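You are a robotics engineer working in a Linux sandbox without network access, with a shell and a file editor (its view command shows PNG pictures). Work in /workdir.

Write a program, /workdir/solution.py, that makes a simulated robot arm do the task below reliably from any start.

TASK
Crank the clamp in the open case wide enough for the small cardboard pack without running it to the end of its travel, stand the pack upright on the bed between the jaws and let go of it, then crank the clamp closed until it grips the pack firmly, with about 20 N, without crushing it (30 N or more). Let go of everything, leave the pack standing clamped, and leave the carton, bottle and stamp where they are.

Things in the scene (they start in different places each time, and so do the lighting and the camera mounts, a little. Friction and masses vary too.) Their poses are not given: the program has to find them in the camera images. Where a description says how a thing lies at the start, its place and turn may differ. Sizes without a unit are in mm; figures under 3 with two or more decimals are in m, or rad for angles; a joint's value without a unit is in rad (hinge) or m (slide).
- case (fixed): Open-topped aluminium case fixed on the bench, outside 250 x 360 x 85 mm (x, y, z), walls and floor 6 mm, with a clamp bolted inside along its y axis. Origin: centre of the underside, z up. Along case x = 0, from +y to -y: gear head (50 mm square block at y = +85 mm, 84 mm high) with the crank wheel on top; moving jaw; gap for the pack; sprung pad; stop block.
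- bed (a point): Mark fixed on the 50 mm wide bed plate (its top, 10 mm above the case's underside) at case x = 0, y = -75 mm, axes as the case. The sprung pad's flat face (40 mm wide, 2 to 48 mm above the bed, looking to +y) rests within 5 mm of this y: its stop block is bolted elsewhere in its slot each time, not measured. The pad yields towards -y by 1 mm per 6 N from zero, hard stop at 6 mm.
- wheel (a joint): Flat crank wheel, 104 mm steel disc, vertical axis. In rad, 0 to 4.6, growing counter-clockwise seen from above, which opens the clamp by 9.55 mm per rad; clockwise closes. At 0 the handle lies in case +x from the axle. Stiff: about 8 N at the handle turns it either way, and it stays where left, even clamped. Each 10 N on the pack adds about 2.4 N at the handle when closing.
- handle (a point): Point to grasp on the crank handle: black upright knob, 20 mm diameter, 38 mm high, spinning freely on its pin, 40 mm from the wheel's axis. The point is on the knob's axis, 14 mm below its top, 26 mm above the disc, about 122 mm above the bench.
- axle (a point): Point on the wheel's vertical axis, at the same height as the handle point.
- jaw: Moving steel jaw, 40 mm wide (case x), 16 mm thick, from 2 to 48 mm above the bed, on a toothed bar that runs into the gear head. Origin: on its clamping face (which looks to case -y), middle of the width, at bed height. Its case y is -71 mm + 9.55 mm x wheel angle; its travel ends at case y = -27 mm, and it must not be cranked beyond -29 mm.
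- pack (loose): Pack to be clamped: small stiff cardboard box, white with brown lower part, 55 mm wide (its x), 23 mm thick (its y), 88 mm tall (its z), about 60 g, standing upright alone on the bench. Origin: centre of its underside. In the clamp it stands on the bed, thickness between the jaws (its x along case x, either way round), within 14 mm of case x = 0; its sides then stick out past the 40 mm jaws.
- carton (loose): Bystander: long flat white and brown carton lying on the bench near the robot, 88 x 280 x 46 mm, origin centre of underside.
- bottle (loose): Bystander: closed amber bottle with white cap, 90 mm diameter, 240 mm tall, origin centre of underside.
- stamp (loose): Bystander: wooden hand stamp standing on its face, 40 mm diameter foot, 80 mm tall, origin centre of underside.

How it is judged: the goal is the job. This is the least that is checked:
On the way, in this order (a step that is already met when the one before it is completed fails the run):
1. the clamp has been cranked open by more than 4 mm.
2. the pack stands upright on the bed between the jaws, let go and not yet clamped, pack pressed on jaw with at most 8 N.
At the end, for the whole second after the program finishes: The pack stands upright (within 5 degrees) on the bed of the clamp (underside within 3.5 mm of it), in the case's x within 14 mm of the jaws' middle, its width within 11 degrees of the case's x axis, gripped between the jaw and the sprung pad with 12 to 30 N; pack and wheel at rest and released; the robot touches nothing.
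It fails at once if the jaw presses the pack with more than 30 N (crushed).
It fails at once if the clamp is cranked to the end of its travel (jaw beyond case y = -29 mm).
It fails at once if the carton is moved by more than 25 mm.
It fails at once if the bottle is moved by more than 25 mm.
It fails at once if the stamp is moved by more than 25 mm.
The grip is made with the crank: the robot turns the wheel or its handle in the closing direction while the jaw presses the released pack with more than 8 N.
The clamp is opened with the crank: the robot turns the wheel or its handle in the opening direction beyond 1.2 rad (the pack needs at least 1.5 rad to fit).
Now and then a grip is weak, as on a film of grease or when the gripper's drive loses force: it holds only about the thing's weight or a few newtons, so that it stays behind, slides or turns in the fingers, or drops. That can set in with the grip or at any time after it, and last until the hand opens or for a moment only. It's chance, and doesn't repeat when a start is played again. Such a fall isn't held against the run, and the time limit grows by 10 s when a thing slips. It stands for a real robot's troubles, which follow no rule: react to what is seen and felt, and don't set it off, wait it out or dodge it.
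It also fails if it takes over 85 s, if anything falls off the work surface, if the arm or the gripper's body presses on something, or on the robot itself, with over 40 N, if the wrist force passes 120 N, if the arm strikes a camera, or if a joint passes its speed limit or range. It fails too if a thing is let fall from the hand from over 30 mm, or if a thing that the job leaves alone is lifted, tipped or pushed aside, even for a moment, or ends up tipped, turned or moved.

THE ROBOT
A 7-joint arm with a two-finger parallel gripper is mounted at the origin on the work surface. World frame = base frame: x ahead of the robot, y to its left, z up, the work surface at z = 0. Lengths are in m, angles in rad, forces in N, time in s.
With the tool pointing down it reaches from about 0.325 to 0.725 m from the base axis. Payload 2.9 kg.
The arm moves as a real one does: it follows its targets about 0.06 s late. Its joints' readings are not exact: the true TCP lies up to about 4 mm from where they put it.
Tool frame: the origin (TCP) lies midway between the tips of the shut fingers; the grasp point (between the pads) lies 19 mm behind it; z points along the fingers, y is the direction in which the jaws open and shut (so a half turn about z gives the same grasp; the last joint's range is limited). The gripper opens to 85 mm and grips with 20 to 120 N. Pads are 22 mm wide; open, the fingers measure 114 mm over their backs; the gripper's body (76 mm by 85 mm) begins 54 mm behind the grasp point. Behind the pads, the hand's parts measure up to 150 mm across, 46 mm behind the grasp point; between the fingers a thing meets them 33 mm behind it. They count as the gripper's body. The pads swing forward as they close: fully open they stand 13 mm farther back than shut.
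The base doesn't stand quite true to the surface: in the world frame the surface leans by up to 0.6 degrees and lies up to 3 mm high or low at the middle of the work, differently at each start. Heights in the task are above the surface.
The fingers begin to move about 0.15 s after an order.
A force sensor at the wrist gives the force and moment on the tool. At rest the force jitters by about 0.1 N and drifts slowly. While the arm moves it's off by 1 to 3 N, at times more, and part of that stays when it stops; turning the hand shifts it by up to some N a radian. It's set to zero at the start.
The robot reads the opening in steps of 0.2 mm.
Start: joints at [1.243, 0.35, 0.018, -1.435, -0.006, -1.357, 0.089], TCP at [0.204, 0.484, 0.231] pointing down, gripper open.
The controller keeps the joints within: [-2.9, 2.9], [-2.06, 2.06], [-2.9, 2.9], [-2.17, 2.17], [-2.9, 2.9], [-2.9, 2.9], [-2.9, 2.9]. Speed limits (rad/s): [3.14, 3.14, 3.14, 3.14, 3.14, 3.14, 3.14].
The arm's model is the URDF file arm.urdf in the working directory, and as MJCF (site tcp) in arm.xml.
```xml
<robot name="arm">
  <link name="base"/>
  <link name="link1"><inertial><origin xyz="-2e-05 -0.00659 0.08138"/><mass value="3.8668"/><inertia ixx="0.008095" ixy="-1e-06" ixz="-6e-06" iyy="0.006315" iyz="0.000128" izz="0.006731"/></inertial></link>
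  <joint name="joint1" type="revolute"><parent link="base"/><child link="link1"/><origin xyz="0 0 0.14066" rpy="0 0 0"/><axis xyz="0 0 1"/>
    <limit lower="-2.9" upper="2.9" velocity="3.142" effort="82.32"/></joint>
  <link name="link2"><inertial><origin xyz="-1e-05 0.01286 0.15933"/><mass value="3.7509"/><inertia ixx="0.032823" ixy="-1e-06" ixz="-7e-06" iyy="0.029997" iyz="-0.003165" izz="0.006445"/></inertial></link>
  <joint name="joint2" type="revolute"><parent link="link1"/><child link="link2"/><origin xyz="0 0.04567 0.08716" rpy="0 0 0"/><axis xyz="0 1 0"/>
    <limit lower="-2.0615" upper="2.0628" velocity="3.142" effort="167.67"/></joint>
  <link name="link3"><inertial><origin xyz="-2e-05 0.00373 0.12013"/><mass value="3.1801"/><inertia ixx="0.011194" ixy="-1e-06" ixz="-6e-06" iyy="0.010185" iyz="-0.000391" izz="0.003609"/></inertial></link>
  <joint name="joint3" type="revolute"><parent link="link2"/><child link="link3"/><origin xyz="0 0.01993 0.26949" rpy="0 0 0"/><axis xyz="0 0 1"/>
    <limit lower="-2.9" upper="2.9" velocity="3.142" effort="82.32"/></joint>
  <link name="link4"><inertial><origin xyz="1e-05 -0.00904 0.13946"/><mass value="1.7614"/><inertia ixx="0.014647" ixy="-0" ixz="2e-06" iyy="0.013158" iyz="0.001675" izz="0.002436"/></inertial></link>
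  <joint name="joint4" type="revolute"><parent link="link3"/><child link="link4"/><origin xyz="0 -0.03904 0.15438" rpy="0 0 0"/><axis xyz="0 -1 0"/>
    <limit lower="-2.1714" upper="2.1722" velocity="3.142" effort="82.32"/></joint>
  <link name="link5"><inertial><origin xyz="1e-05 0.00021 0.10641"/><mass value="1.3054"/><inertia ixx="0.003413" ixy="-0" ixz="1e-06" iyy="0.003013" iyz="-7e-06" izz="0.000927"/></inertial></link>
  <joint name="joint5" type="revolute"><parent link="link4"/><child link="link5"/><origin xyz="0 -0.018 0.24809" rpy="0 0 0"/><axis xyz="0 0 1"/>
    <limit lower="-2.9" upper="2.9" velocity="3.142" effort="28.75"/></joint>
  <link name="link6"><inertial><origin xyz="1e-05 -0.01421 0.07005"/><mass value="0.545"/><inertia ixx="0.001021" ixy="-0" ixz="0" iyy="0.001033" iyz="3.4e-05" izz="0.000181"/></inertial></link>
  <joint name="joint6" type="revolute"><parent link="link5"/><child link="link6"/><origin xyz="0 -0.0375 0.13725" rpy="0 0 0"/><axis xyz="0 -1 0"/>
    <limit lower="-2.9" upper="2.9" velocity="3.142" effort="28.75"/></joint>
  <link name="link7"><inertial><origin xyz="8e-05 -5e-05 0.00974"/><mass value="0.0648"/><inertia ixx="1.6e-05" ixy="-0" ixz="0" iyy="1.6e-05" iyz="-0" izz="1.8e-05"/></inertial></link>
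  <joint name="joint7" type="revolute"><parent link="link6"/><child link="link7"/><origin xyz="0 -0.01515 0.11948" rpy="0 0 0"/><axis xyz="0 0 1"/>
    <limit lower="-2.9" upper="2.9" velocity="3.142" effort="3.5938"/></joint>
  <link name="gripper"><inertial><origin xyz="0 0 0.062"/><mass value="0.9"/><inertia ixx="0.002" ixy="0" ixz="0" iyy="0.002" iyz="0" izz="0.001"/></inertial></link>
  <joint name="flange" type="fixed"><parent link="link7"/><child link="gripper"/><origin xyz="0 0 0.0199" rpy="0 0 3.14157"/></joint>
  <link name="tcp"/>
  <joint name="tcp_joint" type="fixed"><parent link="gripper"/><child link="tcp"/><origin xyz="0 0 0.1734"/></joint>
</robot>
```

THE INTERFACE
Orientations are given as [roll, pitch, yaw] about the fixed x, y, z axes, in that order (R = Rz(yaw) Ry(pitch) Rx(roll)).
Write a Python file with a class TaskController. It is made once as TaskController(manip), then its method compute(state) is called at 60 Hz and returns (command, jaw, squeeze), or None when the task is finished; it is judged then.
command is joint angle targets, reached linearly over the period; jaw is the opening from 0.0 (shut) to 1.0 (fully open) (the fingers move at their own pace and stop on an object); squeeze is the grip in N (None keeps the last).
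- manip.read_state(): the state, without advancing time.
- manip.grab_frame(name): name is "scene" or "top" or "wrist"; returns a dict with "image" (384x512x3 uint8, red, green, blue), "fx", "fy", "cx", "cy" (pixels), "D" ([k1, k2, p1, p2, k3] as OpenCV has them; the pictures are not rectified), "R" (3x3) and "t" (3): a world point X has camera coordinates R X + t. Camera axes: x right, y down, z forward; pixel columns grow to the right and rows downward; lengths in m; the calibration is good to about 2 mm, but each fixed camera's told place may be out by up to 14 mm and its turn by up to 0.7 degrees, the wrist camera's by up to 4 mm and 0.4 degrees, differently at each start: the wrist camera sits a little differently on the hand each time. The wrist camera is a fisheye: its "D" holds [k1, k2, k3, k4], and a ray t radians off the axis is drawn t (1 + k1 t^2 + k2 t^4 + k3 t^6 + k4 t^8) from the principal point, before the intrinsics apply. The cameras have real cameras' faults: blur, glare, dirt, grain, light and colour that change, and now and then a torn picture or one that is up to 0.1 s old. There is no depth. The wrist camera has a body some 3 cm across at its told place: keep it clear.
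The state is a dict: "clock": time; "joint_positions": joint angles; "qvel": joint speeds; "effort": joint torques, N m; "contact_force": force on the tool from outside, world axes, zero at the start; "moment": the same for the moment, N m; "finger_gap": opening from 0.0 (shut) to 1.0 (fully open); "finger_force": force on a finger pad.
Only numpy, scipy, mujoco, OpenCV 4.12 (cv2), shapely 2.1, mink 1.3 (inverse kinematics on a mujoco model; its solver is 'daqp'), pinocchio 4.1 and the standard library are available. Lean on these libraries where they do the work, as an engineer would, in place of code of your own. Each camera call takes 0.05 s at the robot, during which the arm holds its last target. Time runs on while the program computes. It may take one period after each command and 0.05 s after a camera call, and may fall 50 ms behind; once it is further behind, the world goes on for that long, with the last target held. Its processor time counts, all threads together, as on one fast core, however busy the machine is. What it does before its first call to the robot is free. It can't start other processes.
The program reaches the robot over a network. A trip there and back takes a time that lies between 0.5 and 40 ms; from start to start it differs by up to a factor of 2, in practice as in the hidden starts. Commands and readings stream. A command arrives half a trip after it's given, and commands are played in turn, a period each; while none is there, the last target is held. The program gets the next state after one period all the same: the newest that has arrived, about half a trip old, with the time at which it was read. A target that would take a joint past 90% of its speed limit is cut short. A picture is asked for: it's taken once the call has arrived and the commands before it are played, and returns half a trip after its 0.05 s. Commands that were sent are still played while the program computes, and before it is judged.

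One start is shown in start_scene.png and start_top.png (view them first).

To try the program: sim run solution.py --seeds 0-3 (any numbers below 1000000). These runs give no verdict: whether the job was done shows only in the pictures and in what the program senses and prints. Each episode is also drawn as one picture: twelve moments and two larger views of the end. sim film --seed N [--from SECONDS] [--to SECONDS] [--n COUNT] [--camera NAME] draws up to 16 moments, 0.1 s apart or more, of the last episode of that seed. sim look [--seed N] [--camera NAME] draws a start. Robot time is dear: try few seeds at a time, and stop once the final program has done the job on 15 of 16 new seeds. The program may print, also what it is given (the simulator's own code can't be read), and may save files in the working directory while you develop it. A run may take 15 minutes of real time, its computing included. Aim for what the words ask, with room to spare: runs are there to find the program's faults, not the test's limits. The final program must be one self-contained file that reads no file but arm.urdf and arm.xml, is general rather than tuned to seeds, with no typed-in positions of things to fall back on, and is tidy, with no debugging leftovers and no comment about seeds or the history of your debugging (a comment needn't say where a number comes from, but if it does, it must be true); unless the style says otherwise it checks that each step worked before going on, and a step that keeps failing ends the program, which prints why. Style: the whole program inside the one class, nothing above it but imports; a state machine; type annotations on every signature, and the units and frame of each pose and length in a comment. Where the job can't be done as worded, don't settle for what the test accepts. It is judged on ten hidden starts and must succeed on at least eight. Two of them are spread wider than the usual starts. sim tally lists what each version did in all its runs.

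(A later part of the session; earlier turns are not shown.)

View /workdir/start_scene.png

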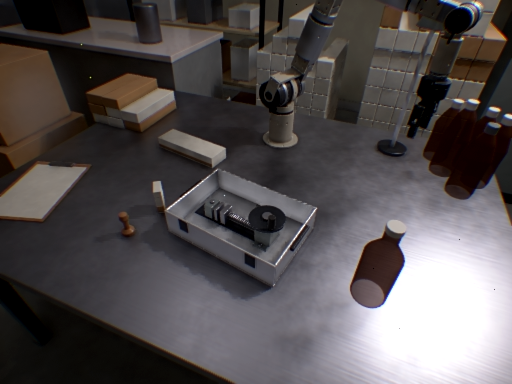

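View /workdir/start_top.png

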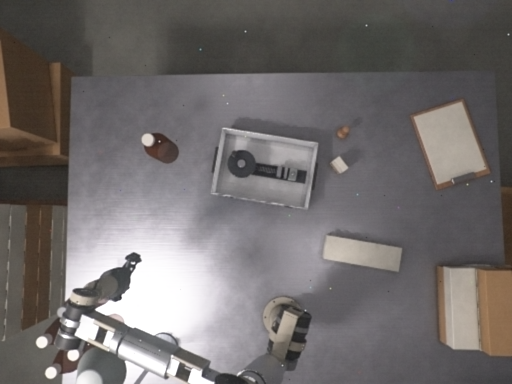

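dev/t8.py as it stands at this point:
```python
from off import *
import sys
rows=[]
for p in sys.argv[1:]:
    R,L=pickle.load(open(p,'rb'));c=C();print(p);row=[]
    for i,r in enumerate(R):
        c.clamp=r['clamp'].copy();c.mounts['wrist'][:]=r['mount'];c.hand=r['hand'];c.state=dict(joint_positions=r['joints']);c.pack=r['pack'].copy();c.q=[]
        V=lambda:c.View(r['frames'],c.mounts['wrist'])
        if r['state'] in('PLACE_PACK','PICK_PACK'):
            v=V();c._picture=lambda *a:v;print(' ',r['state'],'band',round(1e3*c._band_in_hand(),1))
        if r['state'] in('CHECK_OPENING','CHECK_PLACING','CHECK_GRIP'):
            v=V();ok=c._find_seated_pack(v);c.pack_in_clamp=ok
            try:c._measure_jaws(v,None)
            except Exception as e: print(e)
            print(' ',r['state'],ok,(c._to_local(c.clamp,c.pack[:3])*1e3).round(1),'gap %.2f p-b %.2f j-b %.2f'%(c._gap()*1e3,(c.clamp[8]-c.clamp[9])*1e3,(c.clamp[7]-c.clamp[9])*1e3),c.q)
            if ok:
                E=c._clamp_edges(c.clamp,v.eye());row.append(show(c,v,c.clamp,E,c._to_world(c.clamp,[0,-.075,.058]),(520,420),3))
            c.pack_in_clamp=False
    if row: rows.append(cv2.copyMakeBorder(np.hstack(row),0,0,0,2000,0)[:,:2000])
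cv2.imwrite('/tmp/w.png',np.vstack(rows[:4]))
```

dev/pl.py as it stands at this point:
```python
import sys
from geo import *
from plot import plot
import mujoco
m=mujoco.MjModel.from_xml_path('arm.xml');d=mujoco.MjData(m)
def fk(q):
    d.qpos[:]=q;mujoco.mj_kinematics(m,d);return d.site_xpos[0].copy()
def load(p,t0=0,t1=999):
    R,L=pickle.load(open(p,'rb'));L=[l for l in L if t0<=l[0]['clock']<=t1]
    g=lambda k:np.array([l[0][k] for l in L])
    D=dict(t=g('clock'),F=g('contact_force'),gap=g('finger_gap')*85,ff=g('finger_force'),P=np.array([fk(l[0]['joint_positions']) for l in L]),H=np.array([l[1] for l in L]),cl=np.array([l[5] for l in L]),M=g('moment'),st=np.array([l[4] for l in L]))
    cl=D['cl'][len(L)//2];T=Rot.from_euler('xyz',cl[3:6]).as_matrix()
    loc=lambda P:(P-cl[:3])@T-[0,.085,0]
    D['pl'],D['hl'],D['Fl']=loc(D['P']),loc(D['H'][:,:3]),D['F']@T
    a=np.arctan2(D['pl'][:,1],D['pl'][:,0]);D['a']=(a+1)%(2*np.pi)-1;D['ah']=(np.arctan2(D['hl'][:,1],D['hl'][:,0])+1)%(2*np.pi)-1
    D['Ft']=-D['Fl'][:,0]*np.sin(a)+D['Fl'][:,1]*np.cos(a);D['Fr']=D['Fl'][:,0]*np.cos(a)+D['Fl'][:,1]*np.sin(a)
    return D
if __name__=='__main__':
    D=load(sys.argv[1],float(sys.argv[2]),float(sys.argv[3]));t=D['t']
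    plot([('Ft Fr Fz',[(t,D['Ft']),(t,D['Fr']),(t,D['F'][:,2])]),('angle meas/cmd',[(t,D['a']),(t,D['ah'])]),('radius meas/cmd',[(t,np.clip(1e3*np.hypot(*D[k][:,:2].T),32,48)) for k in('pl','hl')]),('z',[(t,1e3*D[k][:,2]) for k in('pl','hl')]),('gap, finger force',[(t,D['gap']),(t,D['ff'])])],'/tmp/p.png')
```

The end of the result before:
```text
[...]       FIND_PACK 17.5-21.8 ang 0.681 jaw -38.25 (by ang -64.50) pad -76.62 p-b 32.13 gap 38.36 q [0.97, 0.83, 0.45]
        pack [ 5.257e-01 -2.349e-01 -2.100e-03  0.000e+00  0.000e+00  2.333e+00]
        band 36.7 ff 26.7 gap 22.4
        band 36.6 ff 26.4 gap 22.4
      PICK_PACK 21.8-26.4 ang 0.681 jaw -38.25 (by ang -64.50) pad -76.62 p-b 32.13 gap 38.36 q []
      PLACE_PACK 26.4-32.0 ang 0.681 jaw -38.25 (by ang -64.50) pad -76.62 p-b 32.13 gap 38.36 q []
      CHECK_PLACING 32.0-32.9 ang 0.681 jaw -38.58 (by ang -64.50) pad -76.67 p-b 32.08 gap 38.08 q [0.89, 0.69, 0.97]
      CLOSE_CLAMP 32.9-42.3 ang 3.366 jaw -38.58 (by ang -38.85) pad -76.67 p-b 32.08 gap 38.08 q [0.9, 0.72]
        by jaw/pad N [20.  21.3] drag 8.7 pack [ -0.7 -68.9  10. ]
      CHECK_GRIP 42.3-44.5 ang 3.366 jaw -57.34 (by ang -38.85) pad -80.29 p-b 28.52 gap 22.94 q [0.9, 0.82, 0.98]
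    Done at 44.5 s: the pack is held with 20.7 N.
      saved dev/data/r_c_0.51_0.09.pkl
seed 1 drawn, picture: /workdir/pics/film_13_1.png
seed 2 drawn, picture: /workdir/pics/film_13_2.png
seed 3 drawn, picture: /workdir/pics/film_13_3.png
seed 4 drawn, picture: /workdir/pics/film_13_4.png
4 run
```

View /workdir/pics/film_13_2.png

```bash
cd /workdir; export OMP_NUM_THREADS=1; python dev/t8.py dev/data/r_c* >/dev/null; cat > dev/t9.py <<'EOF'
from pl import *
P=[];A=[]
for p in sys.argv[1:]:
    D=load(p);m=(D['st']=='CLOSE_CLAMP')&(D['ff']>30);t=D['t'][m]-D['t'][m][0]
    P.append((p+' Ft Fr Fz, 10*speed',[(t,D['Ft'][m]),(t,D['Fr'][m]),(t,D['F'][m,2]),(t,-10*np.gradient(D['a'][m])*60)]))
    m=(D['st']=='PLACE_PACK')&(D['ff']>10);print(p,'touch z',(1e3*D['pl'][m][:,2].min()).round(1),'Fz max',D['F'][m,2].max().round(1),'lateral err in slot',np.abs(1e3*(D['pl']-D['hl'])[m&(D['pl'][:,2]<.125)][:,:2]).max(0).round(1))
plot(P[:6],'/tmp/p.png')
EOF
python dev/t9.py dev/data/r_c*
```

View /tmp/p.png

View /tmp/w.png

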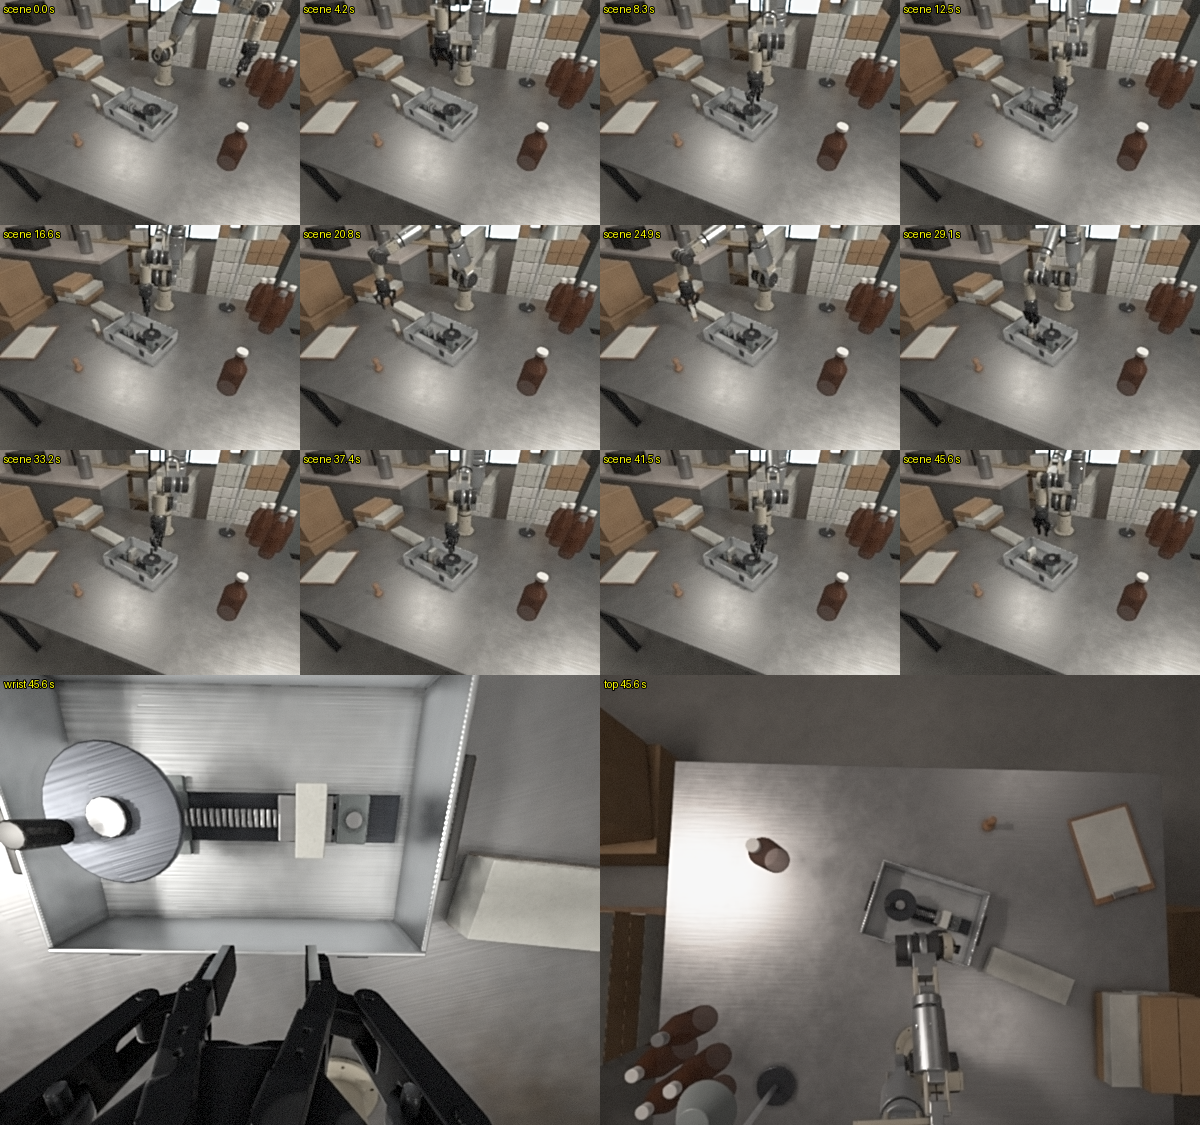

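```text
dev/data/r_c_0.42_0.09.pkl touch z 73.5 Fz max 12.6 lateral err in slot [0.2 0.2]
dev/data/r_c_0.44_-0.01.pkl touch z 72.5 Fz max 11.0 lateral err in slot [0.5 0.1]
dev/data/r_c_0.51_0.09.pkl touch z 71.5 Fz max 10.8 lateral err in slot [0.2 0.2]
dev/data/r_c_0.66_0.13.pkl touch z 72.1 Fz max 6.8 lateral err in slot [0.3 0.3]
```

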